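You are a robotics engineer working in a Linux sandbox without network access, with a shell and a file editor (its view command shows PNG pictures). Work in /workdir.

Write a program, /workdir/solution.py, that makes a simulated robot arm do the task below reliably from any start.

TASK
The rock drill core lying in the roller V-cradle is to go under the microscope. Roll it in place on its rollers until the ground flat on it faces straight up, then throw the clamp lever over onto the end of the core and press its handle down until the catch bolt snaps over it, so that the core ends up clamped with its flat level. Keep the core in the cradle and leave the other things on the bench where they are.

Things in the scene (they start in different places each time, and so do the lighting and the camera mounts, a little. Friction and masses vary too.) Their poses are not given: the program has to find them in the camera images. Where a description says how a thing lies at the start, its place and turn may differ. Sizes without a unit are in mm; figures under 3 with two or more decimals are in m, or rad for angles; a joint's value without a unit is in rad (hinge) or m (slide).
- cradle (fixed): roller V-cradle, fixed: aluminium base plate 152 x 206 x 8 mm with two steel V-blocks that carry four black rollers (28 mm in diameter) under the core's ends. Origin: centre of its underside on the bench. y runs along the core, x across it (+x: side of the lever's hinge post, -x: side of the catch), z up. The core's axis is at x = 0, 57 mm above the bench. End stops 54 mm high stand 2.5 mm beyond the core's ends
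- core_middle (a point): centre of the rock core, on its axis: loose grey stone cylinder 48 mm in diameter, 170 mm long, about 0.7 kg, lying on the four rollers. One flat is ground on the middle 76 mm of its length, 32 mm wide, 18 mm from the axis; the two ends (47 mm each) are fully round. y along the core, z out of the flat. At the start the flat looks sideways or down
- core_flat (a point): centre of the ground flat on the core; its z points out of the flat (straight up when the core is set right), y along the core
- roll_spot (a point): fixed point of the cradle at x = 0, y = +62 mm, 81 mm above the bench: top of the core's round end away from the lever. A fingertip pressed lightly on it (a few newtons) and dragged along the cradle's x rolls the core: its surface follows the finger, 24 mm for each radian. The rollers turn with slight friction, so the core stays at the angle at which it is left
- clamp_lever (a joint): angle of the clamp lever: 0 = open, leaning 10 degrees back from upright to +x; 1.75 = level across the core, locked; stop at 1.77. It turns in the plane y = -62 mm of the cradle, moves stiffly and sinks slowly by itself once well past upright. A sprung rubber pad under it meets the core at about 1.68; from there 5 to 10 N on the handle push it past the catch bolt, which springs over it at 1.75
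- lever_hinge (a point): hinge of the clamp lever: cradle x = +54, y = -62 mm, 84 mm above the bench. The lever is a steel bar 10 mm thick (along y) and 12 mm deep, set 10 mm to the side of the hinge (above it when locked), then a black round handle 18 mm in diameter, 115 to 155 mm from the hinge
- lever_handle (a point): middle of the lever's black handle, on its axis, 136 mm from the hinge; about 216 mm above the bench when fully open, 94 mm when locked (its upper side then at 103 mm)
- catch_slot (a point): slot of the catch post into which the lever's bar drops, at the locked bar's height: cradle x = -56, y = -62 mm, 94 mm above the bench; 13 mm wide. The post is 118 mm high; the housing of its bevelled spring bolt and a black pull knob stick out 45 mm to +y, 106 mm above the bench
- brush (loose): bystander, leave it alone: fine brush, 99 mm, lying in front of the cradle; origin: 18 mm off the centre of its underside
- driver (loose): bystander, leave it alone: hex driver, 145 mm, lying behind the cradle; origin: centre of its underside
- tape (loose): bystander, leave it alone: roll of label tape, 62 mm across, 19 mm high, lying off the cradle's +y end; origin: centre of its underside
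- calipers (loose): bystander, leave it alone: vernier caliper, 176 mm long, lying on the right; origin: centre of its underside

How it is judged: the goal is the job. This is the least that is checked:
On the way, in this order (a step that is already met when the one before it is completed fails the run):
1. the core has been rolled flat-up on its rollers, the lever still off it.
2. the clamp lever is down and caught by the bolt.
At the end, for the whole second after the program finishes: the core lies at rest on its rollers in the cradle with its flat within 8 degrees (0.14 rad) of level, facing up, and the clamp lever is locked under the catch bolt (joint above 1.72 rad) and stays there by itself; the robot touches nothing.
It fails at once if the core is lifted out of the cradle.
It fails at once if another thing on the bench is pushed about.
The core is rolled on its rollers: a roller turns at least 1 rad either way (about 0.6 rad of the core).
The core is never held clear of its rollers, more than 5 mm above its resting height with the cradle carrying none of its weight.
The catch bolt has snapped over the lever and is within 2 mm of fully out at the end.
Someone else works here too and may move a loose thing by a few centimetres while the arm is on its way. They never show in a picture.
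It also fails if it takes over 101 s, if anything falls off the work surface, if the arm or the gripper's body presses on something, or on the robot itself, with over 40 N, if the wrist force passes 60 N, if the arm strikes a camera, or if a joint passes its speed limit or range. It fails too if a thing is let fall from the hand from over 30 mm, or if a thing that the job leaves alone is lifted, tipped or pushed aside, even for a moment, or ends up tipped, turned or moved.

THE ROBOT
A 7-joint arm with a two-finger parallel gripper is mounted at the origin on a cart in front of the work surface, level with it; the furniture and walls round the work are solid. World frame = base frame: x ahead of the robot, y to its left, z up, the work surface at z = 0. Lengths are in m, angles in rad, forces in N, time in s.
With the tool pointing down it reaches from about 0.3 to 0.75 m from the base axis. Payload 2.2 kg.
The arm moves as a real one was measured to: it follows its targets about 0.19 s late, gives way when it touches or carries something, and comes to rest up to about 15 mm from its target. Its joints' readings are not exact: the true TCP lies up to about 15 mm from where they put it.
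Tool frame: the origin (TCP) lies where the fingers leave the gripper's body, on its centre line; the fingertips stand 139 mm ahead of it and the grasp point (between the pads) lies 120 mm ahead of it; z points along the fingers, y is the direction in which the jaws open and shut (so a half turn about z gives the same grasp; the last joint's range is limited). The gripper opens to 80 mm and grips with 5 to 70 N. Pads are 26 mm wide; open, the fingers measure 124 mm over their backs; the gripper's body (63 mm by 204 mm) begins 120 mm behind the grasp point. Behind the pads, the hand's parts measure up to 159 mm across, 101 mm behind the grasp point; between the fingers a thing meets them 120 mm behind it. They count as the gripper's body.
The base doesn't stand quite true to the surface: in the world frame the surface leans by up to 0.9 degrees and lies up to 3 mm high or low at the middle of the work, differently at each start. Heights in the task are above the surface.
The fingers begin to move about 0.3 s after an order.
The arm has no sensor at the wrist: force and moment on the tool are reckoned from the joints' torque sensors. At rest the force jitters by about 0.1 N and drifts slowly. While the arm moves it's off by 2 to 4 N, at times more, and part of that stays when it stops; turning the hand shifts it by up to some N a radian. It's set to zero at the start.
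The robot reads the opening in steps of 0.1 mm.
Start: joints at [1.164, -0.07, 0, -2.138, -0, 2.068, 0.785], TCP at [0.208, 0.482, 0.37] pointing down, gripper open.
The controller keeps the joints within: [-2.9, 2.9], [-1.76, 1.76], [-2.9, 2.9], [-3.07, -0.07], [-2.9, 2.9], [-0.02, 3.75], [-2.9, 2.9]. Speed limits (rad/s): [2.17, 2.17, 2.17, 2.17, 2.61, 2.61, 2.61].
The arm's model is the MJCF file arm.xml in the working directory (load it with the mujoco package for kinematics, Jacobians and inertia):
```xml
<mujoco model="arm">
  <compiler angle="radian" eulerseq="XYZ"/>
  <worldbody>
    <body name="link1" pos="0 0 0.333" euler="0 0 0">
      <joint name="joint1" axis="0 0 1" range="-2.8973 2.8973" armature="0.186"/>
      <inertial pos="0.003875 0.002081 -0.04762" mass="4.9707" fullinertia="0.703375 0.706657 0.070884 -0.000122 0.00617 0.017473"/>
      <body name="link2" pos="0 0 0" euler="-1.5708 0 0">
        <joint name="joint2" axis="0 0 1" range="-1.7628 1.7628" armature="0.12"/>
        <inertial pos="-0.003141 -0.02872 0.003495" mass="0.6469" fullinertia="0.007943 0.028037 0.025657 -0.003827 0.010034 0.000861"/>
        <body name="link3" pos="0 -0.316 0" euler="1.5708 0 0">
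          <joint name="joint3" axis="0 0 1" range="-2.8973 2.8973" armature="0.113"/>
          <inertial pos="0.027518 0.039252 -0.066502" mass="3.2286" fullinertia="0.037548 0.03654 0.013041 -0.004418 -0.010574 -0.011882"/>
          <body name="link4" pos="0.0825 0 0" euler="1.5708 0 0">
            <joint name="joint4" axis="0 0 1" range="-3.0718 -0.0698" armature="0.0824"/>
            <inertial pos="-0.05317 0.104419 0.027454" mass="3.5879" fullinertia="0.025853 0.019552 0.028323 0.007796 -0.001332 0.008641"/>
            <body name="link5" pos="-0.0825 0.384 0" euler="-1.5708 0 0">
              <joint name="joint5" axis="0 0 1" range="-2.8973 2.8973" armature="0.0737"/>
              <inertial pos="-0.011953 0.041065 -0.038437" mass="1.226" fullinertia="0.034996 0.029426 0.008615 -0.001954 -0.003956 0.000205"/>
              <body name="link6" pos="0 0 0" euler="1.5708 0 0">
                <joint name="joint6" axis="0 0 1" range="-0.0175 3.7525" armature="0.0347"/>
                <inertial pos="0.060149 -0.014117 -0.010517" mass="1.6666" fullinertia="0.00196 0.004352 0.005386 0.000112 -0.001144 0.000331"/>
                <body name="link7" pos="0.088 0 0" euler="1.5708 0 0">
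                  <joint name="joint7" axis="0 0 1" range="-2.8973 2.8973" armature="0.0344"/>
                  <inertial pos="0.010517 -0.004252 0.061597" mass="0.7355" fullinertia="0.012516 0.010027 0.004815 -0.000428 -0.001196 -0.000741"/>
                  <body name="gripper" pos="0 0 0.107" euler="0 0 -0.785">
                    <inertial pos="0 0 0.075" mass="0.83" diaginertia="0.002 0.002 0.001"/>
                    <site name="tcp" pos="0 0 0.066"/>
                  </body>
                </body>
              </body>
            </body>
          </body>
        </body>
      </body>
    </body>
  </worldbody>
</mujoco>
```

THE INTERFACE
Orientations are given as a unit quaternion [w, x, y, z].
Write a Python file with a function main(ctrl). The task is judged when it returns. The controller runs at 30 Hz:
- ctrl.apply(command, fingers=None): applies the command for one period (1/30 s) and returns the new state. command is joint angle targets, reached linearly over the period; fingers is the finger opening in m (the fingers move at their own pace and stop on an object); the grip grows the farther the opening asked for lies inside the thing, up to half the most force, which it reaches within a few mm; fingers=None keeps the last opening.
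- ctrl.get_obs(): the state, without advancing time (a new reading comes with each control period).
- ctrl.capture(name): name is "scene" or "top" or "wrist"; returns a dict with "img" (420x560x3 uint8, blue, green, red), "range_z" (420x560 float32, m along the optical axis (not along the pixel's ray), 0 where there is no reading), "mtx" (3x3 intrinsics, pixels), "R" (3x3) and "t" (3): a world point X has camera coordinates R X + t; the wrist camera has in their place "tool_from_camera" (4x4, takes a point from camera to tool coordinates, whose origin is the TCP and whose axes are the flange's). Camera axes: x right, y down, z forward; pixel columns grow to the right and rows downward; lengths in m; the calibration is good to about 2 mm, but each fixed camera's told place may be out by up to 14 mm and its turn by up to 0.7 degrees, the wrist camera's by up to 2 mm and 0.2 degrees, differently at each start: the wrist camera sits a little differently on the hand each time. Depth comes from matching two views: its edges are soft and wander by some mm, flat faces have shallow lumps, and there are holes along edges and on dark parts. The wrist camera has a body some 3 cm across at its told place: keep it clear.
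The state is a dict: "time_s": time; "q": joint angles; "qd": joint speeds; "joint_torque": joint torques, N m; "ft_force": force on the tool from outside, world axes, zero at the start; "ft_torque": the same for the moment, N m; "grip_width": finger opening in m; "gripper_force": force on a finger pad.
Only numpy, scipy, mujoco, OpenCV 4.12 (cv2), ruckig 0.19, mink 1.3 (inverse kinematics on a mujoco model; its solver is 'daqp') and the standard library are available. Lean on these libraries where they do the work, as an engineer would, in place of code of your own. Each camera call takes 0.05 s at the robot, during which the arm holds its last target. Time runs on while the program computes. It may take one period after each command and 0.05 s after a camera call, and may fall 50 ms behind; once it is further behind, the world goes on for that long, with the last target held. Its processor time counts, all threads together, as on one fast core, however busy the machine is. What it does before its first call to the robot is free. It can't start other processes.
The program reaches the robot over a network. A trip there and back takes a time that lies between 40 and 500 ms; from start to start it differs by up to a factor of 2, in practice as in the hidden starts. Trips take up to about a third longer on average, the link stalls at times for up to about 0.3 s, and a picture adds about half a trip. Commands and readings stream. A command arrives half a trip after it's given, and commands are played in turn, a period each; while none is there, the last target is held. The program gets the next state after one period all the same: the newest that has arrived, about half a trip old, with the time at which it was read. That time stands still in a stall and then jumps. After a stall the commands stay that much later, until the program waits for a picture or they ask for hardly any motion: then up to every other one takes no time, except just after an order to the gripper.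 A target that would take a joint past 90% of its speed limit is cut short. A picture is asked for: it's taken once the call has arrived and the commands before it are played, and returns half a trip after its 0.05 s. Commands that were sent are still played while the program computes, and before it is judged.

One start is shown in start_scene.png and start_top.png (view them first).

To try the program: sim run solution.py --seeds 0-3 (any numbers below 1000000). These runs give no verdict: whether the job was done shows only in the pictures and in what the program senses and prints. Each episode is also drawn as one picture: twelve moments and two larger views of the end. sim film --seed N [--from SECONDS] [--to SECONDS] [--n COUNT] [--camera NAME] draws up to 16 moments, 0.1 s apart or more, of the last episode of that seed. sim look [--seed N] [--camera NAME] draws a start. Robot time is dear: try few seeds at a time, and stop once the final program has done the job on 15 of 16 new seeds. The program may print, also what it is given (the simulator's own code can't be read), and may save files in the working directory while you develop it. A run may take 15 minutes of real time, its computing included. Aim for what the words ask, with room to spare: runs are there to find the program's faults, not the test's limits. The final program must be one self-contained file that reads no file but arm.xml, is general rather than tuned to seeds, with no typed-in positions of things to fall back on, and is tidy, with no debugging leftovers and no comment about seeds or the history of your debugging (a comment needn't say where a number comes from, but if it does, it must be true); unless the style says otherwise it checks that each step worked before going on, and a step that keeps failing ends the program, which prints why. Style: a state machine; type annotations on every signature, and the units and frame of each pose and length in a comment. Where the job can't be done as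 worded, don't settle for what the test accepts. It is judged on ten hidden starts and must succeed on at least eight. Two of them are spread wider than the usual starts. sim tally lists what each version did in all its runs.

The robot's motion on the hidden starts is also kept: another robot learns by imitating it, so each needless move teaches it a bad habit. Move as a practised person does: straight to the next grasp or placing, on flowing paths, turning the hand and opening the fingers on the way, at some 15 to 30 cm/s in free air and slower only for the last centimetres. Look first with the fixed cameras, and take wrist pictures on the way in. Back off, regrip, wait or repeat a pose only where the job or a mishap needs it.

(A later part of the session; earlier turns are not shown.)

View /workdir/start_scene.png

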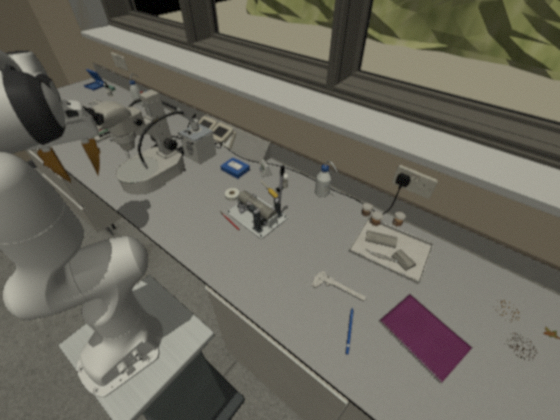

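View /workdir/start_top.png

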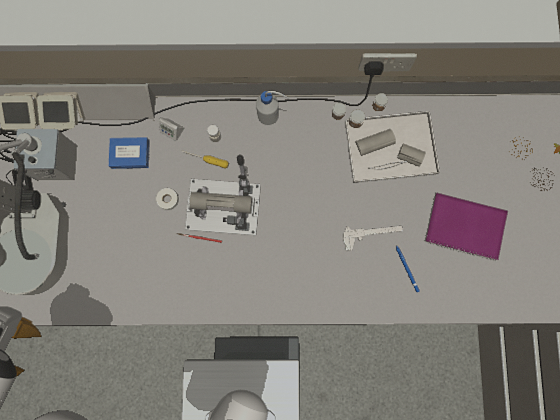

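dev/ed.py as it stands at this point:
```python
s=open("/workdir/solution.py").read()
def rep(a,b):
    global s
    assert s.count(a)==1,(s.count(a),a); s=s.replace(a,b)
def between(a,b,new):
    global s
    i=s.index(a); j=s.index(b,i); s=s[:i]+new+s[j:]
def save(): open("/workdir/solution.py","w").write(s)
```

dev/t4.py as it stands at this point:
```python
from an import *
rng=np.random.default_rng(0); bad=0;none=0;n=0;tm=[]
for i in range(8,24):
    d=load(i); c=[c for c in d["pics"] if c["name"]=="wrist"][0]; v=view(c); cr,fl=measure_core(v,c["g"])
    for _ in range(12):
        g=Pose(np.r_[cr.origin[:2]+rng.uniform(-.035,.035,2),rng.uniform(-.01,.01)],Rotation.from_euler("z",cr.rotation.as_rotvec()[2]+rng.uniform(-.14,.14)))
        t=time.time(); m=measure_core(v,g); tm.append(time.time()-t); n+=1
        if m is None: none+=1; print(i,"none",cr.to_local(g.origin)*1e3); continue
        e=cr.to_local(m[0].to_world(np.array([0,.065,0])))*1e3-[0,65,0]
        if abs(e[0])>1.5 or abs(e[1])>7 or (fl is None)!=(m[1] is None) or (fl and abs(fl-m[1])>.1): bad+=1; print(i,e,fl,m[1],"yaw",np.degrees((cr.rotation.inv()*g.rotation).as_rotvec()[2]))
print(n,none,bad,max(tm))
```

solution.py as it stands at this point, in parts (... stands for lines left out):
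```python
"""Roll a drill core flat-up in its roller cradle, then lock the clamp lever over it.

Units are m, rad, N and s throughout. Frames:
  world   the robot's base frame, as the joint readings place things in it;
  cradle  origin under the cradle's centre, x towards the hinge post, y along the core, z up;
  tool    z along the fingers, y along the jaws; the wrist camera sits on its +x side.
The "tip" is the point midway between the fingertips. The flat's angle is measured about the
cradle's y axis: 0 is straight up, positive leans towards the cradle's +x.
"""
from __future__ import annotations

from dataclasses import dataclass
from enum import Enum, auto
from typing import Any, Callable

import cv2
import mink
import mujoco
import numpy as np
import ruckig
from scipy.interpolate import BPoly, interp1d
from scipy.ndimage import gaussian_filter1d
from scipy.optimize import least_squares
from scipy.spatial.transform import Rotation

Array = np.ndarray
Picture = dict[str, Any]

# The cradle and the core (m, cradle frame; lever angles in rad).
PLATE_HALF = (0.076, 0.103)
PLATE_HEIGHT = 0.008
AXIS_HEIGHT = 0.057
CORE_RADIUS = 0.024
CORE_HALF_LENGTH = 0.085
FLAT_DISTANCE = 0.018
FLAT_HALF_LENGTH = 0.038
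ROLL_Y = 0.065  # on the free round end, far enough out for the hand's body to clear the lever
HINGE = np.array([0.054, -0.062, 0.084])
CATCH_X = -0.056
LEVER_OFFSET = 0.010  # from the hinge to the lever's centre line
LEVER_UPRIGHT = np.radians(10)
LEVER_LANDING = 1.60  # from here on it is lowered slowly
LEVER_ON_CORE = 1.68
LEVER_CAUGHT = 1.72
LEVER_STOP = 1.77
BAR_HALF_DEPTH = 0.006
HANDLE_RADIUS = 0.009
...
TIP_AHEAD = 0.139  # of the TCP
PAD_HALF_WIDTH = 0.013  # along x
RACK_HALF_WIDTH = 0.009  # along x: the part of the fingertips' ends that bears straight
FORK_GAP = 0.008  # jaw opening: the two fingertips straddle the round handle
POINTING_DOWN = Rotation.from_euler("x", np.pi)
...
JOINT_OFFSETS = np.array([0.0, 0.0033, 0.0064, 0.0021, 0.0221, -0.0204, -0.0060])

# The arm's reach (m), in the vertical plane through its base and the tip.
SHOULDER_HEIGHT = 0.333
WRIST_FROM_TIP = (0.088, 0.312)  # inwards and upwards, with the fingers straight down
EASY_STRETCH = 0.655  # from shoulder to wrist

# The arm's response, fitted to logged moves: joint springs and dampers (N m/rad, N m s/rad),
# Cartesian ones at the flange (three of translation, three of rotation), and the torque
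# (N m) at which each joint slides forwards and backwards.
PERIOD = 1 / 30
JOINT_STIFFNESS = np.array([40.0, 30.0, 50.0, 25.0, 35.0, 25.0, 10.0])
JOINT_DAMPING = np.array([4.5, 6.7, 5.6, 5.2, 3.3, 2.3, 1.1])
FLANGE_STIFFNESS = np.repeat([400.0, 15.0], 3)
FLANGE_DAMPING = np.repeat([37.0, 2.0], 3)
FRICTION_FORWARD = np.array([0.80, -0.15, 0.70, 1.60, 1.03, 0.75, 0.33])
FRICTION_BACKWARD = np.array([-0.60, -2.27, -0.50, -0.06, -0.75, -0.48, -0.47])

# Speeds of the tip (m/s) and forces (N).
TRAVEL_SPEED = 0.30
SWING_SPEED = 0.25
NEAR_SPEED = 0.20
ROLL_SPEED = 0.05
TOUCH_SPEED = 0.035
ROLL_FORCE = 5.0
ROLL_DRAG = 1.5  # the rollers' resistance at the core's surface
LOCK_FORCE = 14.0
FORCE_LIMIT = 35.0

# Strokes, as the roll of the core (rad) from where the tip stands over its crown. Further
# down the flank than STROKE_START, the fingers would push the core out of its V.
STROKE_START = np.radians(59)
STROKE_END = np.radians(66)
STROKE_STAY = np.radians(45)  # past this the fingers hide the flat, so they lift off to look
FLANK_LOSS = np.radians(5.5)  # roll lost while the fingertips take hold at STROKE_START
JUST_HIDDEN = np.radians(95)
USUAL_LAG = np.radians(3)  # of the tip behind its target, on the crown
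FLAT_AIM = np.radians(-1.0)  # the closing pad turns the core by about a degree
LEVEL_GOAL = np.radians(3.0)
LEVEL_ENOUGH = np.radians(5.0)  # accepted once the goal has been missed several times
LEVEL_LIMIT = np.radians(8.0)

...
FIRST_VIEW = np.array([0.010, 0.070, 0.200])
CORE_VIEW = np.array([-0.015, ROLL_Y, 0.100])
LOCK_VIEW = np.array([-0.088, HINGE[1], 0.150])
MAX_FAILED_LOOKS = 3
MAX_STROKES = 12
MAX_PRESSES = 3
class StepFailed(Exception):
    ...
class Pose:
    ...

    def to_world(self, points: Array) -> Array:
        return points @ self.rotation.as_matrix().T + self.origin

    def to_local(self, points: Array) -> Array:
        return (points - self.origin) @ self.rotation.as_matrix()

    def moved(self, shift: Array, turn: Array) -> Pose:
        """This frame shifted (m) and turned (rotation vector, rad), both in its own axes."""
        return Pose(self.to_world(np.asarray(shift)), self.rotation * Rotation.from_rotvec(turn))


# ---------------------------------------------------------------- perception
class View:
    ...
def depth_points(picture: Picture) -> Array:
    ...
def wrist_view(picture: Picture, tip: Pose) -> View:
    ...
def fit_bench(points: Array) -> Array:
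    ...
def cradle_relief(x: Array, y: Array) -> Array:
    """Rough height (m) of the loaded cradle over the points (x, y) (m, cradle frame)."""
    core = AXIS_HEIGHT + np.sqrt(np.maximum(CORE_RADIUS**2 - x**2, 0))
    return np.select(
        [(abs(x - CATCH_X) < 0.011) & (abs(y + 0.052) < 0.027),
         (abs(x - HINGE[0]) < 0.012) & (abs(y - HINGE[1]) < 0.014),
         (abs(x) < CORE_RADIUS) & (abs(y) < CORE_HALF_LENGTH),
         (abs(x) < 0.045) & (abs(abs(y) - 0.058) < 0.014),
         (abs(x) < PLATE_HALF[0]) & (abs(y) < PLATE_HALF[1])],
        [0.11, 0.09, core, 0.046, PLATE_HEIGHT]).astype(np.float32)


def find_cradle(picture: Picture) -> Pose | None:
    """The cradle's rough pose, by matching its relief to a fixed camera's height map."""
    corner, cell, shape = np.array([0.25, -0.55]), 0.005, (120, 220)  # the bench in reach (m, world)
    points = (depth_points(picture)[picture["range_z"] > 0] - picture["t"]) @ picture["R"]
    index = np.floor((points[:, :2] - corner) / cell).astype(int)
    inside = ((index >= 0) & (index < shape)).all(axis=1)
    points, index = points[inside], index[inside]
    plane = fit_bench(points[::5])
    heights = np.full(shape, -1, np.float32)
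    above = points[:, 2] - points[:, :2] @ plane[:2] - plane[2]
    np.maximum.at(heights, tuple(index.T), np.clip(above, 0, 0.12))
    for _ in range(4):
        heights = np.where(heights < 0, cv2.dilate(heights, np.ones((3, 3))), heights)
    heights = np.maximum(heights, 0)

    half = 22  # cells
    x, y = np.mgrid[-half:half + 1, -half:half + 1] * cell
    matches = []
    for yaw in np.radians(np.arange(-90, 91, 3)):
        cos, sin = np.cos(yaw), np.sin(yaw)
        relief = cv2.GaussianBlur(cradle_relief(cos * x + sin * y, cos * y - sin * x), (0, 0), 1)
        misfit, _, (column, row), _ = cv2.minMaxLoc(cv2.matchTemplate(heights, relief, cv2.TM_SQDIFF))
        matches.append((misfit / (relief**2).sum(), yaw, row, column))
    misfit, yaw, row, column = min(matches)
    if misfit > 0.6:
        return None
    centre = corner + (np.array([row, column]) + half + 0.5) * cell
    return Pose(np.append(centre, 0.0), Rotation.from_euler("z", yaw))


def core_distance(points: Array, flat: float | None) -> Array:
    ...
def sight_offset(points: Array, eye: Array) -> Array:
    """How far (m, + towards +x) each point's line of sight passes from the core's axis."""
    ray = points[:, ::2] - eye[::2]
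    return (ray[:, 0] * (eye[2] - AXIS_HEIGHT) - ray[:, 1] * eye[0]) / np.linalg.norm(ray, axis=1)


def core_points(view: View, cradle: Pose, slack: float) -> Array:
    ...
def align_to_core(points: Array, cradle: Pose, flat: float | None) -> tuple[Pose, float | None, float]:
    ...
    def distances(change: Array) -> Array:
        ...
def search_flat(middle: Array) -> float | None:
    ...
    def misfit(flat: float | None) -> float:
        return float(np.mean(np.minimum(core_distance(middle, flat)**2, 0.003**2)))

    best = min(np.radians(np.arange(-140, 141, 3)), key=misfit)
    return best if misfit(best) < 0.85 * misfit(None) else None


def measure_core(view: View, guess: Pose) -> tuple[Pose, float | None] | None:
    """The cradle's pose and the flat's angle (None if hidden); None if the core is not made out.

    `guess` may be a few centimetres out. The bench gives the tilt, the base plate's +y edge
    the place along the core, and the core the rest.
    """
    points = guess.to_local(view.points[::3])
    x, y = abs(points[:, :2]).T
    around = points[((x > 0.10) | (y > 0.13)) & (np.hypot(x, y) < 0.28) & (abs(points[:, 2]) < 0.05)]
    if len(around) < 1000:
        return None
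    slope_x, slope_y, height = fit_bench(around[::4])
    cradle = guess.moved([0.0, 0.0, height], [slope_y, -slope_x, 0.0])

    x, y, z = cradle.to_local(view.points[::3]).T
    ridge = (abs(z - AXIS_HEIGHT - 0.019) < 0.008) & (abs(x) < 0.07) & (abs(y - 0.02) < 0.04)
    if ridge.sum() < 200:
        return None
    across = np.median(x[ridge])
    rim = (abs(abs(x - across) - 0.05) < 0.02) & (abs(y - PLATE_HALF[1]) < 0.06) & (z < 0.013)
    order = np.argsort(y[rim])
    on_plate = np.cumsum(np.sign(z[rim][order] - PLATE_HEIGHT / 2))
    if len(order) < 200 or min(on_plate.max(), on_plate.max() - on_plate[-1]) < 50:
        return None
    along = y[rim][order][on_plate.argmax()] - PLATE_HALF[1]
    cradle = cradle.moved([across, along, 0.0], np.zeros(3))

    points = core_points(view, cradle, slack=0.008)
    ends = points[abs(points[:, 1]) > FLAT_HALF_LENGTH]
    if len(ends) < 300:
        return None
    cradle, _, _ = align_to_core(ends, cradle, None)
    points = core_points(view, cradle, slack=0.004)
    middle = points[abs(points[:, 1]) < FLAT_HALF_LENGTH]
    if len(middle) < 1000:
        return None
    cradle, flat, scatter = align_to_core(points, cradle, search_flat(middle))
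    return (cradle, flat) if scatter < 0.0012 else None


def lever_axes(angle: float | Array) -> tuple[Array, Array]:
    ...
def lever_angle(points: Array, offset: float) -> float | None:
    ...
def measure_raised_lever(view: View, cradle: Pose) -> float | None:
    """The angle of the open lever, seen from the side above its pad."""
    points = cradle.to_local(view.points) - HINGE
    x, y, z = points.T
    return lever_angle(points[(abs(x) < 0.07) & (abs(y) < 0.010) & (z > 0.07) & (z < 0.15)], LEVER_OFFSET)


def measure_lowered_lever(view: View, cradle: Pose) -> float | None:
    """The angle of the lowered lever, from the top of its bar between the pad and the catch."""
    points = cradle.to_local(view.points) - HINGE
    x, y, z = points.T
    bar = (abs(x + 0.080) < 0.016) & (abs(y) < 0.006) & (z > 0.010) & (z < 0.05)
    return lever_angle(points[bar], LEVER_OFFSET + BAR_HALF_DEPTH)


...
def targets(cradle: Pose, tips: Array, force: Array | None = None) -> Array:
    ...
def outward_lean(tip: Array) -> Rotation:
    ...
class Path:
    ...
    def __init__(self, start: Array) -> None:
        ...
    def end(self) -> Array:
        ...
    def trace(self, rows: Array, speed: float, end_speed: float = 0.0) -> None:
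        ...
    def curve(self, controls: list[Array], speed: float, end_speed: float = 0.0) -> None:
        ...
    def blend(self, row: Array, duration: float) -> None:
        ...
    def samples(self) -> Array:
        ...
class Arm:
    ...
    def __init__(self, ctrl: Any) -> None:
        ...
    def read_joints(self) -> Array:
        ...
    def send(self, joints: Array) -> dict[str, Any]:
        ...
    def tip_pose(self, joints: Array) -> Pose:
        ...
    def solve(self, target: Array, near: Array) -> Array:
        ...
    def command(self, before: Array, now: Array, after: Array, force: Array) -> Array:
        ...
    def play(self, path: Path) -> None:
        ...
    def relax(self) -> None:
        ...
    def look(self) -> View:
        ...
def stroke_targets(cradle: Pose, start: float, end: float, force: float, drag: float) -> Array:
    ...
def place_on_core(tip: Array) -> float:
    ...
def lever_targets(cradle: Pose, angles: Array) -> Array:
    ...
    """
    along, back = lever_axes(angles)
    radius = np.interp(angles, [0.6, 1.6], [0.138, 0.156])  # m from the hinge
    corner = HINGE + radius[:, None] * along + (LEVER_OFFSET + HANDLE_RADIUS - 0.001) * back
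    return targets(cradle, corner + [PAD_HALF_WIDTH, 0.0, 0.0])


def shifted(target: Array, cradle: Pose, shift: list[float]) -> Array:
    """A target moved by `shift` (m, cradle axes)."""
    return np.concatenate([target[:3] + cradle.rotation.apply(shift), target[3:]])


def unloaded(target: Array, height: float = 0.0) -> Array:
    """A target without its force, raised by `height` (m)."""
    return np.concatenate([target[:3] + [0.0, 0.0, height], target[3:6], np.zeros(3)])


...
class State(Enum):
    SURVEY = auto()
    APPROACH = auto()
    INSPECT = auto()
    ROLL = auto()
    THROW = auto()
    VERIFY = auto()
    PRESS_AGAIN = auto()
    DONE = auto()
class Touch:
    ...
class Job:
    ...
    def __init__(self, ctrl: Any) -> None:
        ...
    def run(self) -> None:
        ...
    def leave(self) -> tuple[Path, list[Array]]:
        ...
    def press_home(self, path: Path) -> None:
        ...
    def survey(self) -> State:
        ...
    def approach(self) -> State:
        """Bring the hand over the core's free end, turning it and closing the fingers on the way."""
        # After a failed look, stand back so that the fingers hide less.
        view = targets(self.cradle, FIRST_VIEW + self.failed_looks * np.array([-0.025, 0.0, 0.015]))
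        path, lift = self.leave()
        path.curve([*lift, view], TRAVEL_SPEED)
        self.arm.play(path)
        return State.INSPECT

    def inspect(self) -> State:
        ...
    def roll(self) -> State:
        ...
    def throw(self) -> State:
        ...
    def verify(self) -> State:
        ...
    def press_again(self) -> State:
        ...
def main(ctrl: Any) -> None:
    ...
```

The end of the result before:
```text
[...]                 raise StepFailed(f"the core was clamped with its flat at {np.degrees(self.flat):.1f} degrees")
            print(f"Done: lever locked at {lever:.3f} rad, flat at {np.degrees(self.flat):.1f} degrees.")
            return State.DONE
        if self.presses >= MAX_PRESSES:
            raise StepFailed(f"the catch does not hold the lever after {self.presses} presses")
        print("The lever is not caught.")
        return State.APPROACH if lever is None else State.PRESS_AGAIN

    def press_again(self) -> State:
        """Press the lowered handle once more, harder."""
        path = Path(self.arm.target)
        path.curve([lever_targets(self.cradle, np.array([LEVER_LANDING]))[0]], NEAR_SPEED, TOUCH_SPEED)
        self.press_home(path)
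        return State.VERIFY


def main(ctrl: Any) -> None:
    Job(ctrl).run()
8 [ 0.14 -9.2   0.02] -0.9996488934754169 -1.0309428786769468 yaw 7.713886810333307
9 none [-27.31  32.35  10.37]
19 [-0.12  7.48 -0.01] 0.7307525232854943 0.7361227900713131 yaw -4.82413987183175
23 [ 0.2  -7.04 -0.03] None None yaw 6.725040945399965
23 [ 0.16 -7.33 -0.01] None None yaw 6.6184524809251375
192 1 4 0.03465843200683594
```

```bash
cd /workdir/dev; python - <<'E'
from ed import *
rep("the robot's base frame, as the joint readings place things in it;","the robot's base frame;")
rep("The arm's response, fitted to logged moves:","The arm's response, matched to logged moves:")
rep("the fingers would push the core out of its V.","the fingers could push the core up out of its V.")
rep("JUST_HIDDEN = np.radians(95)","JUST_HIDDEN = np.radians(95)  # from level, for a flat just beyond the camera's sight")
rep("PERIOD = 1 / 30\n","")
rep("Picture = dict[str, Any]\n","Picture = dict[str, Any]\n\nPERIOD = 1 / 30  # s, of the controller\n")
rep("def measure_core(",'''def align_to_plate(view: View, cradle: Pose) -> Pose | None:
    """Slide the cradle's pose along the core to the base plate's +y edge; None if that is not seen."""
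    x, y, z = cradle.to_local(view.points[::3]).T
    strips = (abs(abs(x) - 0.05) < 0.02) & (abs(y - PLATE_HALF[1]) < 0.06) & (z < 0.013)
    order = np.argsort(y[strips])
    on_plate = np.cumsum(np.sign(z[strips][order] - PLATE_HEIGHT / 2))  # peaks at the edge
    if len(order) < 200 or min(on_plate.max(), on_plate.max() - on_plate[-1]) < 50:
        return None
    return cradle.moved([0.0, y[strips][order][on_plate.argmax()] - PLATE_HALF[1], 0.0])


def measure_core(''')
between("    across = np.median(x[ridge])","    points = core_points(view, cradle, slack=0.008)",'''    cradle = align_to_plate(view, cradle.moved([np.median(x[ridge]), 0.0, 0.0]))
    if cradle is None:
        return None

''')
rep('''    cradle, _, _ = align_to_core(ends, cradle, None)
''','''    cradle, _, _ = align_to_core(ends, cradle, None)
    cradle = align_to_plate(view, cradle) or cradle  # truer now that the yaw is known
''')
rep("def moved(self, shift: Array, turn: Array) -> Pose:","def moved(self, shift: Sequence[float], turn: Sequence[float] = (0.0, 0.0, 0.0)) -> Pose:")
rep("shift: list[float]) -> Array:","shift: Sequence[float]) -> Array:")
rep("from typing import Any, Callable","from typing import Any, Callable, Sequence")
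rep('''    """The cradle's rough pose, by matching its relief to a fixed camera's height map."""''','''    """The cradle's rough pose, by matching its relief to a fixed camera's height map.

    Its hinge post is taken to be on the side away from the robot. None if nothing matches.
    """''')
rep('''    """Rough height (m) of the loaded cradle over the points (x, y) (m, cradle frame)."""''','''    """Rough height (m) of the loaded cradle over the points (x, y) (m, cradle frame).

    The parts, in order: catch post, hinge post, core, V-blocks with their rollers, base plate.
    """''')
rep('''    """How far (m, + towards +x) each point's line of sight passes from the core's axis."""''','''    """How far (m) each line of sight from `eye` to `points` (m, cradle frame) misses the core's axis."""''')
rep("    points = guess.to_local(view.points[::3])\n","    points = guess.to_local(view.points[::3])  # m, cradle frame, as are all places below\n")
rep('''    points = cradle.to_local(view.points) - HINGE
    x, y, z = points.T
    return''','''    points = cradle.to_local(view.points) - HINGE  # m, cradle axes
    x, y, z = points.T
    return''')
rep('''    points = cradle.to_local(view.points) - HINGE
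    x, y, z = points.T
    bar''','''    points = cradle.to_local(view.points) - HINGE  # m, cradle axes
    x, y, z = points.T
    bar''')
rep("        # After a failed look, stand back so that the fingers hide less.","        # After a failed look, stand back (m, cradle frame) so that the fingers hide less.")
save()
E
cd ..; OMP_NUM_THREADS=1 python dev/t4.py
cat > dev/f1.py <<'E'

LOCK_FORCE=-0.5; EASY_STRETCH=0.56
_ph=Job.press_home
def _p(self,path):
    global LOCK_FORCE,LEVER_STOP
    LEVER_STOP=1.70 if self.presses==0 else 1.77
    _ph(self,path); LOCK_FORCE=10
Job.press_home=_p
_ml=measure_lowered_lever
def measure_lowered_lever(v,c):
    a=_ml(v,c); print("lever",a); return a
E
cat > dev/f2.py <<'E'

_sv=Job.survey; _th=Job.throw
def _s(self):
    r=_sv(self); self.cradle=self.cradle.moved([.055,0,0]); return r
def _t(self):
    if self.presses==0:
        keep=self.cradle; self.cradle=keep.moved([0,.0,0]); HINGE[1]-=.045; r=_th(self); HINGE[1]+=.045; return r
    return _th(self)
Job.survey=_s; Job.throw=_t
E
sed -i 's/HINGE\[1\]-=.045; r=_th(self); HINGE\[1\]+=.045/self.lever=1.45; r=_th(self)/' dev/f2.py
for f in f1 f2; do cat solution.py dev/$f.py dev/wrap.py > dev/$f.run.py; done; sim run dev/f1.run.py --seeds 2;  sim run dev/f2.run.py --seeds 21
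```

```text
9 none [-27.32  32.34  10.36]
192 1 0 0.03925633430480957
seed 2: ran (20.42 s, 0.11 s of it while the program computed)
  peaks (forces smoothed over 0.04 s; joint_speed as a share of its limit): {'wrist_N': 15.38, 'joint_speed': 0.36}
  printed:
    The flat is hidden.
    The flat is at -6.4 degrees.
    The flat is at -3.3 degrees.
    lever 1.6929307506563687
    The lever is not caught.
    lever 1.7418106530066677
    Done: lever locked at 1.742 rad, flat at -2.4 degrees.
    saved run 24
seed 2 drawn, picture: /workdir/pics/film_31_2.png
1 run
seed 21: ran (22.72 s, 0.1 s of it while the program computed)
  peaks (forces smoothed over 0.04 s; joint_speed as a share of its limit): {'wrist_N': 18.29, 'joint_speed': 0.43}
  printed:
    The flat is at 42.7 degrees.
    The flat is at -3.1 degrees.
    The lever is not caught.
    The flat is at -2.8 degrees.
    Done: lever locked at 1.739 rad, flat at -2.0 degrees.
    saved run 25
seed 21 drawn, picture: /workdir/pics/film_32_21.png
1 run
```

```bash
cd /workdir; sed -n '/^# ----* motion/,/def solve/p' solution.py; awk 'length>115' solution.py; sim film --seed 2 --from 4 --to 17 --n 16 --camera scene
```

View /workdir/pics/film_31_2.png

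```text
# -------------------------------------------------------------------- motion
# A "target" is a row of nine numbers in the world frame: the tip's position (m), the hand's
# turn from POINTING_DOWN (rotation vector, rad), and the force (N) the tip is to press with.


def targets(cradle: Pose, tips: Array, force: Array | None = None) -> Array:
    """Targets for tips (m) and forces (N) in the cradle frame, with the jaws along the core."""
    force = np.zeros(3) if force is None else cradle.rotation.apply(force)
    return np.concatenate(np.broadcast_arrays(cradle.to_world(tips), cradle.rotation.as_rotvec(), force), axis=-1)


def outward_lean(tip: Array) -> Rotation:
    """The swing of the fingers away from the base that keeps the elbow bent at a far tip (m, world)."""
    radius = np.hypot(tip[0], tip[1])
    stretch = np.hypot(radius - WRIST_FROM_TIP[0], tip[2] + WRIST_FROM_TIP[1] - SHOULDER_HEIGHT)
    excess = 0.01 * np.logaddexp(0.0, (stretch - EASY_STRETCH) / 0.01)  # m; sets in smoothly
    return Rotation.from_rotvec(2.6 * excess / radius * np.array([tip[1], -tip[0], 0.0]))


class Path:
    """A timed run of targets, built leg by leg."""

    def __init__(self, start: Array) -> None:
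        self.times = [0.0]  # s
        self.rows = [start]
        self.speed = 0.0  # m/s at the end so far

    @property
    def end(self) -> Array:
        return self.rows[-1]

    def trace(self, rows: Array, speed: float, end_speed: float = 0.0) -> None:
        """Run through closely spaced targets at up to `speed`, leaving at `end_speed` (m/s)."""
        run = np.append(0.0, np.cumsum(np.linalg.norm(np.diff(rows[:, :3], axis=0), axis=1) + 1e-9))
        request, profile = ruckig.InputParameter(1), ruckig.Trajectory(1)
        request.current_velocity, request.target_velocity = [self.speed], [end_speed]
        request.target_position = [run[-1]]
        request.max_velocity, request.max_acceleration, request.max_jerk = [speed], [0.6], [4.0]
        ruckig.Ruckig(1).calculate(request, profile)
        times = np.linspace(0.0, profile.duration, int(4 * profile.duration / PERIOD) + 2)[1:]
        reached = np.clip([profile.at_time(time)[0][0] for time in times], 0.0, run[-1])
        self.times.extend(self.times[-1] + times)
        self.rows.extend(interp1d(run, rows, axis=0)(reached))
        self.speed = end_speed

    def curve(self, controls: list[Array], speed: float, end_speed: float = 0.0) -> None:
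        """Go on along the Bezier curve with these control targets, to the last of them."""
        bezier = BPoly(np.array([self.end, *controls])[:, None], [0.0, 1.0])
        self.trace(bezier(np.linspace(0.0, 1.0, 200)), speed, end_speed)

    def blend(self, row: Array, duration: float) -> None:
        """Change evenly to a target at or very near the present place, over `duration` (s)."""
        self.times.append(self.times[-1] + duration)
        self.rows.append(row)
        self.speed = 0.0

    def samples(self) -> Array:
        """One target for each control period, with the corners rounded, ending at rest."""
        times = np.clip(np.arange(-PERIOD, self.times[-1] + 5 * PERIOD, PERIOD), 0.0, self.times[-1])
        return gaussian_filter1d(interp1d(self.times, self.rows, axis=0)(times), 1.0, axis=0, mode="nearest")


class Arm:
    """Plays paths on the compliant arm.

    The link is too slow for feedback, so each command leads the wanted joint angles by the
    spring deflection that supplies the path's inertia, damping, friction and pressing force.
    """

    def __init__(self, ctrl: Any) -> None:
        self.ctrl = ctrl
        self.model = mujoco.MjModel.from_xml_path("arm.xml")
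        self.data = mujoco.MjData(self.model)
        self.flange = self.model.body("gripper").id
        self.configuration = mink.Configuration(self.model)
        self.reach = mink.FrameTask("tcp", "site", position_cost=1.0, orientation_cost=0.5, lm_damping=1.0)
        self.elbow = mink.PostureTask(self.model, cost=[0.001, 0.001, 0.02, 0.001, 0.001, 0.001, 0.001])
        self.limits = [mink.ConfigurationLimit(self.model, min_distance_from_limits=0.1)]
        self.joints = self.read_joints()  # rad, where the last path ended
        self.sent = self.joints  # rad, the last command
        self.elbow.set_target(self.joints)
        self.friction = np.clip(0.0, FRICTION_BACKWARD, FRICTION_FORWARD)  # N m now allowed for
        tip = self.tip_pose(self.joints)
        self.target = np.concatenate([tip.origin, (tip.rotation * POINTING_DOWN.inv()).as_rotvec(), np.zeros(3)])

    def read_joints(self) -> Array:
        """The true joint angles (rad) by the latest reading."""
        return self.ctrl.get_obs()["q"] + JOINT_OFFSETS

    def send(self, joints: Array) -> dict[str, Any]:
        """Command true joint angles (rad) for one period, with the fingers at the fork's gap."""
        self.sent = joints
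        return self.ctrl.apply(joints - JOINT_OFFSETS, FORK_GAP)

    def tip_pose(self, joints: Array) -> Pose:
        """The tip, with the tool's axes, at these joint angles; leaves the model posed there."""
        self.data.qpos[:] = joints
        mujoco.mj_forward(self.model, self.data)
        site = self.data.site("tcp")
        axes = site.xmat.reshape(3, 3)
        return Pose(site.xpos + TIP_AHEAD * axes[:, 2], Rotation.from_matrix(axes))

    def solve(self, target: Array, near: Array) -> Array:
picture: /workdir/pics/part_1_2.png
```

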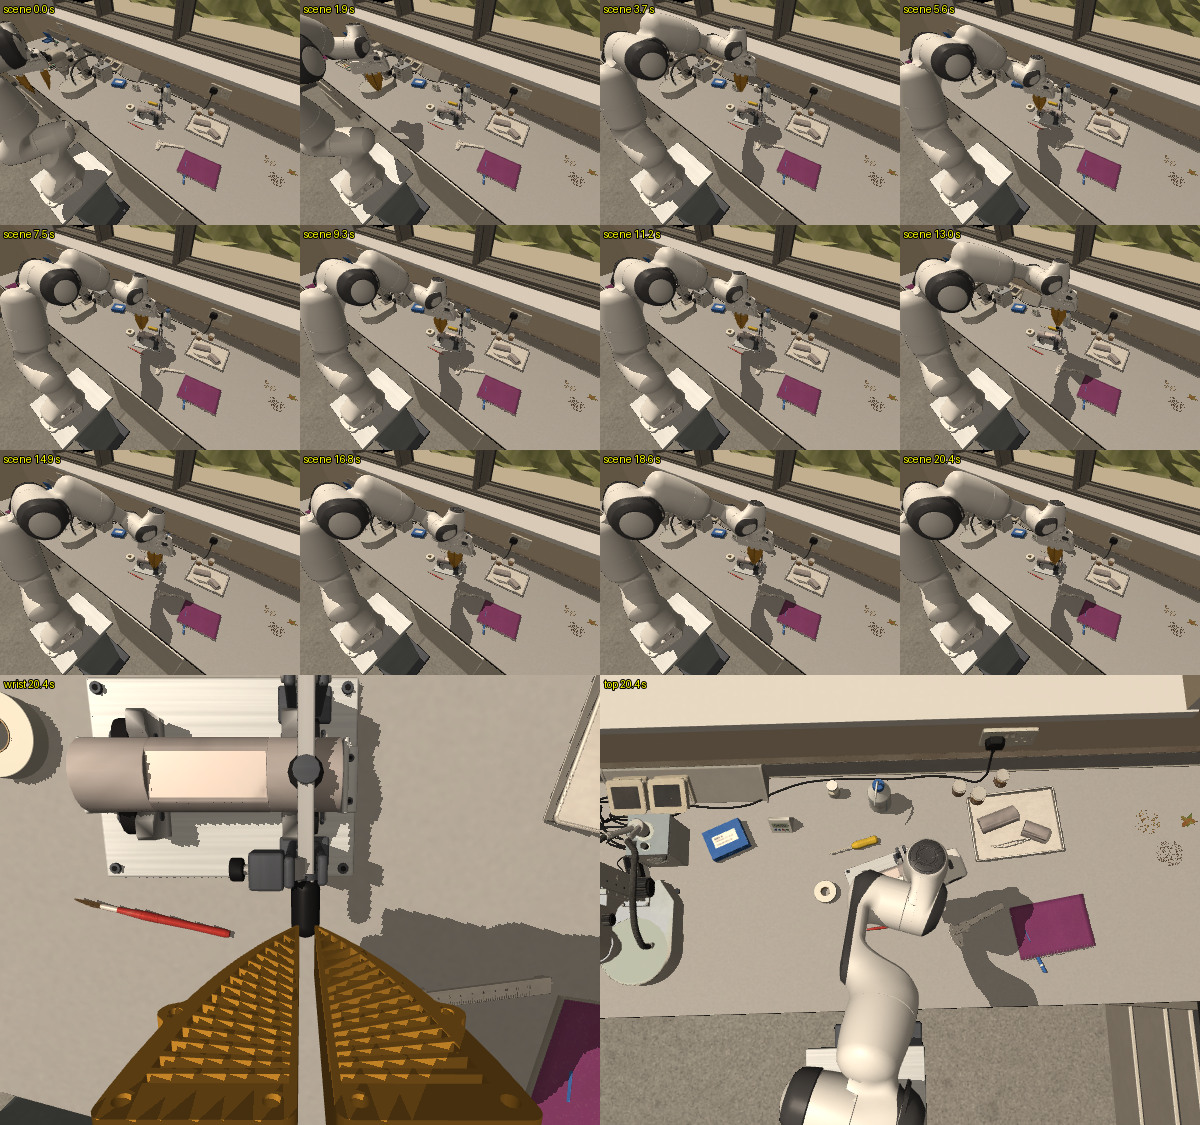

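```bash
cd /workdir/dev; python - <<'E'
from ed import *
rep("[speed], [0.6], [4.0]","[speed], [ACCELERATION], [JERK]")
rep("TOUCH_SPEED = 0.035\n","TOUCH_SPEED = 0.035\nACCELERATION = 0.6  # m/s^2\nJERK = 4.0  # m/s^3\n")
rep("    return Rotation.from_rotvec(2.6 * excess / radius * np.array([tip[1], -tip[0], 0.0]))","    lean = 0.8 * excess / WRIST_FROM_TIP[1]  # rad; takes up most of the excess\n    return Rotation.from_rotvec(lean * np.array([tip[1], -tip[0], 0.0]) / radius)")
rep("Path:\n    \"\"\"A timed run of targets, built leg by leg.","Path:\n    \"\"\"A timed run of targets (world frame), built leg by leg.")
rep('"""The tip, with the tool\'s axes, at these joint angles; leaves the model posed there."""','"""The tip\'s pose (m, world frame) at these joint angles (rad); leaves the model posed there."""')
rep('"""A target without its force, raised by `height` (m)."""','"""A target without its force, raised by `height` (m, along the world\'s z)."""')
save()
E
cd ..; md5sum solution.py; sim run solution.py --seeds 1000-1007 | grep -v drawn
```

```text
7969cd2d6589986dd8d2662637b5ec45  solution.py
seed 1000: ran (18.14 s)
  peaks (forces smoothed over 0.04 s; joint_speed as a share of its limit): {'wrist_N': 16.2, 'joint_speed': 0.37}
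  printed:
    The flat is hidden.
    The flat is at -49.7 degrees.
    The flat is at 0.7 degrees.
    Done: lever locked at 1.741 rad, flat at 0.9 degrees.
seed 1001: ran (17.68 s)
  peaks (forces smoothed over 0.04 s; joint_speed as a share of its limit): {'wrist_N': 16.48, 'joint_speed': 0.36}
  printed:
    The flat is hidden.
    The flat is at -11.2 degrees.
    The flat is at -2.6 degrees.
    Done: lever locked at 1.741 rad, flat at -1.7 degrees.
seed 1002: ran (17.37 s, 0.05 s of it while the program computed)
  peaks (forces smoothed over 0.04 s; joint_speed as a share of its limit): {'wrist_N': 15.36, 'joint_speed': 0.47}
  printed:
    The flat is hidden.
    The flat is at -54.4 degrees.
    The flat is at -1.5 degrees.
    Done: lever locked at 1.739 rad, flat at -0.7 degrees.
seed 1003: ran (13.85 s)
  peaks (forces smoothed over 0.04 s; joint_speed as a share of its limit): {'wrist_N': 15.89, 'joint_speed': 0.5}
  printed:
    The flat is at 50.6 degrees.
    The flat is at -0.3 degrees.
    Done: lever locked at 1.741 rad, flat at 0.4 degrees.
seed 1004: ran (14.83 s)
  peaks (forces smoothed over 0.04 s; joint_speed as a share of its limit): {'wrist_N': 14.99, 'joint_speed': 0.48}
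  printed:
    The flat is at 66.7 degrees.
    The flat is at -3.8 degrees.
    Done: lever locked at 1.740 rad, flat at -3.0 degrees.
seed 1005: ran (18.27 s)
  peaks (forces smoothed over 0.04 s; joint_speed as a share of its limit): {'wrist_N': 16.01, 'joint_speed': 0.39}
  printed:
    The flat is hidden.
    The flat is at -17.8 degrees.
    The flat is at -5.1 degrees.
    The flat is at -0.7 degrees.
    Done: lever locked at 1.738 rad, flat at 0.4 degrees.
seed 1006: ran (18.02 s)
  peaks (forces smoothed over 0.04 s; joint_speed as a share of its limit): {'wrist_N': 17.33, 'joint_speed': 0.4}
  printed:
    The flat is hidden.
    The flat is hidden.
    The flat is at -2.3 degrees.
    Done: lever locked at 1.743 rad, flat at 2.4 degrees.
seed 1007: ran (19.51 s)
  peaks (forces smoothed over 0.04 s; joint_speed as a share of its limit): {'wrist_N': 15.57, 'joint_speed': 0.42}
  printed:
    The flat is hidden.
    The flat is at 17.9 degrees.
    The flat is at 2.9 degrees.
    The flat is at -1.4 degrees.
    Done: lever locked at 1.740 rad, flat at -0.7 degrees.
8 run
```

```bash
cd /workdir/dev; python - <<'E'
from ed import *
rep("STROKE_STAY = np.radians(45)  # past this the fingers hide the flat, so they lift off to look","STROKE_STAY = np.radians(27)  # lifting off from past here nudges the core, so the look comes after")
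save()
E
cd ..; md5sum solution.py; sim run solution.py --seeds 2000-2007 | grep -v drawn
```

```text
8ed53a2fc435a3a7c9f550b628daa15a  solution.py
seed 2000: ran (17.52 s)
  peaks (forces smoothed over 0.04 s; joint_speed as a share of its limit): {'wrist_N': 15.35, 'joint_speed': 0.41}
  printed:
    The flat is hidden.
    The flat is at -31.3 degrees.
    The flat is at -2.1 degrees.
    Done: lever locked at 1.741 rad, flat at -0.7 degrees.
seed 2001: ran (18.81 s, 0.1 s of it while the program computed)
  peaks (forces smoothed over 0.04 s; joint_speed as a share of its limit): {'wrist_N': 16.4, 'joint_speed': 0.36}
  printed:
    The flat is hidden.
    The flat is at -61.3 degrees.
    The flat is at 2.8 degrees.
    The flat is at 1.7 degrees.
    Done: lever locked at 1.740 rad, flat at 2.6 degrees.
seed 2002: ran (13.97 s, 0.05 s of it while the program computed)
  peaks (forces smoothed over 0.04 s; joint_speed as a share of its limit): {'wrist_N': 17.3, 'joint_speed': 0.33}
  printed:
    The flat is at 49.5 degrees.
    The flat is at -2.1 degrees.
    Done: lever locked at 1.739 rad, flat at -0.5 degrees.
seed 2003: ran (15.05 s, 0.05 s of it while the program computed)
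  peaks (forces smoothed over 0.04 s; joint_speed as a share of its limit): {'wrist_N': 16.42, 'joint_speed': 0.45}
  printed:
    The flat is at -56.8 degrees.
    The flat is at 4.5 degrees.
    The flat is at 0.1 degrees.
    Done: lever locked at 1.740 rad, flat at 1.6 degrees.
seed 2004: ran (17.86 s, 0.05 s of it while the program computed)
  peaks (forces smoothed over 0.04 s; joint_speed as a share of its limit): {'wrist_N': 16.39, 'joint_speed': 0.36}
  printed:
    The flat is hidden.
    The flat is at -27.9 degrees.
    The flat is at -2.3 degrees.
    Done: lever locked at 1.744 rad, flat at -1.4 degrees.
seed 2005: ran (17.92 s, 0.1 s of it while the program computed)
  peaks (forces smoothed over 0.04 s; joint_speed as a share of its limit): {'wrist_N': 15.19, 'joint_speed': 0.52}
  printed:
    The flat is hidden.
    The flat is at -62.6 degrees.
    The flat is at 1.8 degrees.
    Done: lever locked at 1.739 rad, flat at 3.1 degrees.
seed 2006: ran (20.72 s, 0.05 s of it while the program computed)
  peaks (forces smoothed over 0.04 s; joint_speed as a share of its limit): {'wrist_N': 15.42, 'joint_speed': 0.44}
  printed:
    The flat is hidden.
    The flat is hidden.
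    The flat is at -29.0 degrees.
    The flat is at -2.6 degrees.
    Done: lever locked at 1.741 rad, flat at -2.0 degrees.
seed 2007: ran (17.46 s)
  peaks (forces smoothed over 0.04 s; joint_speed as a share of its limit): {'wrist_N': 16.4, 'joint_speed': 0.41}
  printed:
    The flat is hidden.
    The flat is at -52.0 degrees.
    The flat is at -0.1 degrees.
    Done: lever locked at 1.742 rad, flat at 1.1 degrees.
8 run
```

```bash
cd /workdir; sim run solution.py --seeds 2008-2015 | grep -v drawn; sim tally; python - <<'E'
import cv2,glob,numpy as np
ims=[]
for s in range(2000,2016):
    im=cv2.imread(glob.glob(f"pics/film_*_{s}.png")[0])[675:675+300,0:450].copy(); cv2.putText(im,str(s),(5,290),0,.7,(0,255,255),2); ims.append(im)
cv2.imwrite("pics/ends.png",np.vstack([np.hstack(ims[i:i+4]) for i in range(0,16,4)]))
E
```

View /workdir/pics/ends.png

```text
seed 2008: ran (18.57 s, 0.15 s of it while the program computed)
  peaks (forces smoothed over 0.04 s; joint_speed as a share of its limit): {'wrist_N': 16.06, 'joint_speed': 0.37}
  printed:
    The flat is hidden.
    The flat is at 5.0 degrees.
    The flat is at 1.6 degrees.
    Done: lever locked at 1.739 rad, flat at 2.2 degrees.
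seed 2009: ran (15.6 s, 0.05 s of it while the program computed)
  peaks (forces smoothed over 0.04 s; joint_speed as a share of its limit): {'wrist_N': 14.23, 'joint_speed': 0.54}
  printed:
    The flat is at -80.8 degrees.
    The flat is at -13.7 degrees.
    The flat is at -2.3 degrees.
    Done: lever locked at 1.743 rad, flat at -1.4 degrees.
seed 2010: ran (17.32 s, 0.06 s of it while the program computed)
  peaks (forces smoothed over 0.04 s; joint_speed as a share of its limit): {'wrist_N': 16.93, 'joint_speed': 0.34}
  printed:
    The flat is hidden.
    The flat is at 13.6 degrees.
    The flat is at -0.7 degrees.
    Done: lever locked at 1.741 rad, flat at 0.2 degrees.
seed 2011: ran (15.58 s)
  peaks (forces smoothed over 0.04 s; joint_speed as a share of its limit): {'wrist_N': 16.66, 'joint_speed': 0.43}
  printed:
    The flat is at -66.1 degrees.
    The flat is at -4.5 degrees.
    The flat is at -0.6 degrees.
    Done: lever locked at 1.736 rad, flat at 1.0 degrees.
seed 2012: ran (15.35 s)
  peaks (forces smoothed over 0.04 s; joint_speed as a share of its limit): {'wrist_N': 15.34, 'joint_speed': 0.48}
  printed:
    The flat is at 85.3 degrees.
    The flat is at -2.9 degrees.
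    Done: lever locked at 1.740 rad, flat at -2.5 degrees.
seed 2013: ran (18.22 s, 0.1 s of it while the program computed)
  peaks (forces smoothed over 0.04 s; joint_speed as a share of its limit): {'wrist_N': 15.13, 'joint_speed': 0.51}
  printed:
    The flat is hidden.
    The flat is at -60.1 degrees.
    The flat is at -0.4 degrees.
    Done: lever locked at 1.742 rad, flat at 1.1 degrees.
seed 2014: ran (14.1 s, 0.1 s of it while the program computed)
  peaks (forces smoothed over 0.04 s; joint_speed as a share of its limit): {'wrist_N': 17.2, 'joint_speed': 0.49}
  printed:
    The flat is at -63.1 degrees.
    The flat is at 1.4 degrees.
    Done: lever locked at 1.738 rad, flat at 2.5 degrees.
seed 2015: ran (15.31 s, 0.05 s of it while the program computed)
  peaks (forces smoothed over 0.04 s; joint_speed as a share of its limit): {'wrist_N': 18.38, 'joint_speed': 0.34}
  printed:
    The flat is at 50.9 degrees.
    The flat is at -4.1 degrees.
    The flat is at -2.6 degrees.
    Done: lever locked at 1.739 rad, flat at -1.5 degrees.
8 run
version 1, dev/cap0.py: 4 runs, on seeds 0-3; peak wrist force 0 N, highest fall 0 mm, largest shift of a thing to be left alone 0 mm
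version 2, dev/ex1.py: 2 runs, on seeds 1-2; peak wrist force 2 N, highest fall 0 mm, largest shift of a thing to be left alone 0 mm
version 3, dev/logged.py: 2 runs, on seeds 2-3; peak wrist force 8 N, highest fall 0 mm, largest shift of a thing to be left alone 0 mm
version 4, dev/ex2.py: 2 runs, on seeds 4-5; peak wrist force 16 N, highest fall 0 mm, largest shift of a thing to be left alone 0 mm
version 5, dev/logged.py: 4 runs, on seeds 6-9; peak wrist force 17 N, highest fall 0 mm, largest shift of a thing to be left alone 0 mm
version 6, dev/logged.py: 6 runs, on seeds 10-15; peak wrist force 17 N, highest fall 0 mm, largest shift of a thing to be left alone 0 mm
version 7, dev/logged.py: 6 runs, on seeds 16-21; peak wrist force 17 N, highest fall 0 mm, largest shift of a thing to be left alone 0 mm
version 8, dev/logged.py: 4 runs, on seeds 7-8,17,19; peak wrist force 17 N, highest fall 0 mm, largest shift of a thing to be left alone 0 mm
version 9, dev/f1.run.py: 1 runs, on seeds 2; peak wrist force 15 N, highest fall 0 mm, largest shift of a thing to be left alone 0 mm
version 10, dev/f2.run.py: 1 runs, on seeds 21; peak wrist force 18 N, highest fall 0 mm, largest shift of a thing to be left alone 0 mm
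version 11, solution.py: 8 runs, on seeds 1000-1007; peak wrist force 17 N, highest fall 0 mm, largest shift of a thing to be left alone 0 mm
version 12, solution.py as it stands: 16 runs, on seeds 2000-2015; peak wrist force 18 N, highest fall 0 mm, largest shift of a thing to be left alone 0 mm
```

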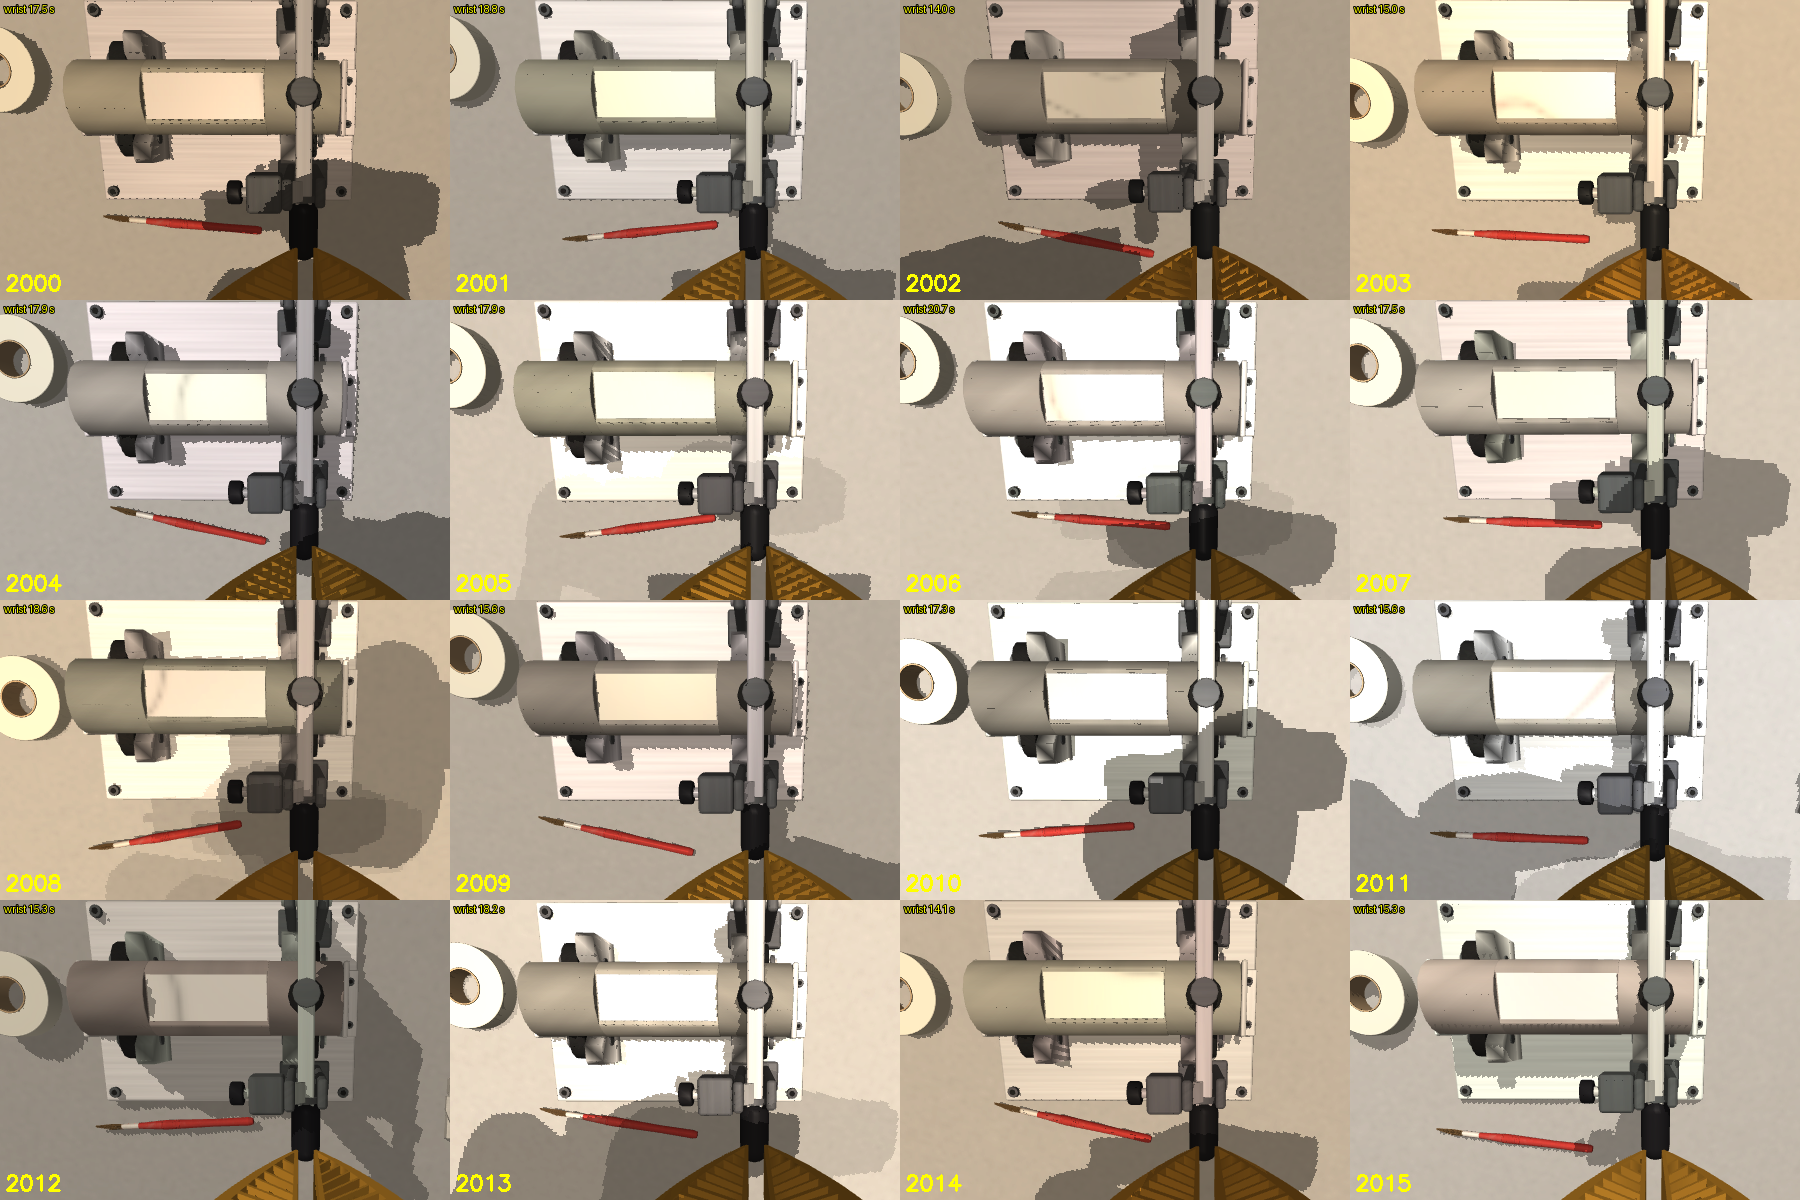

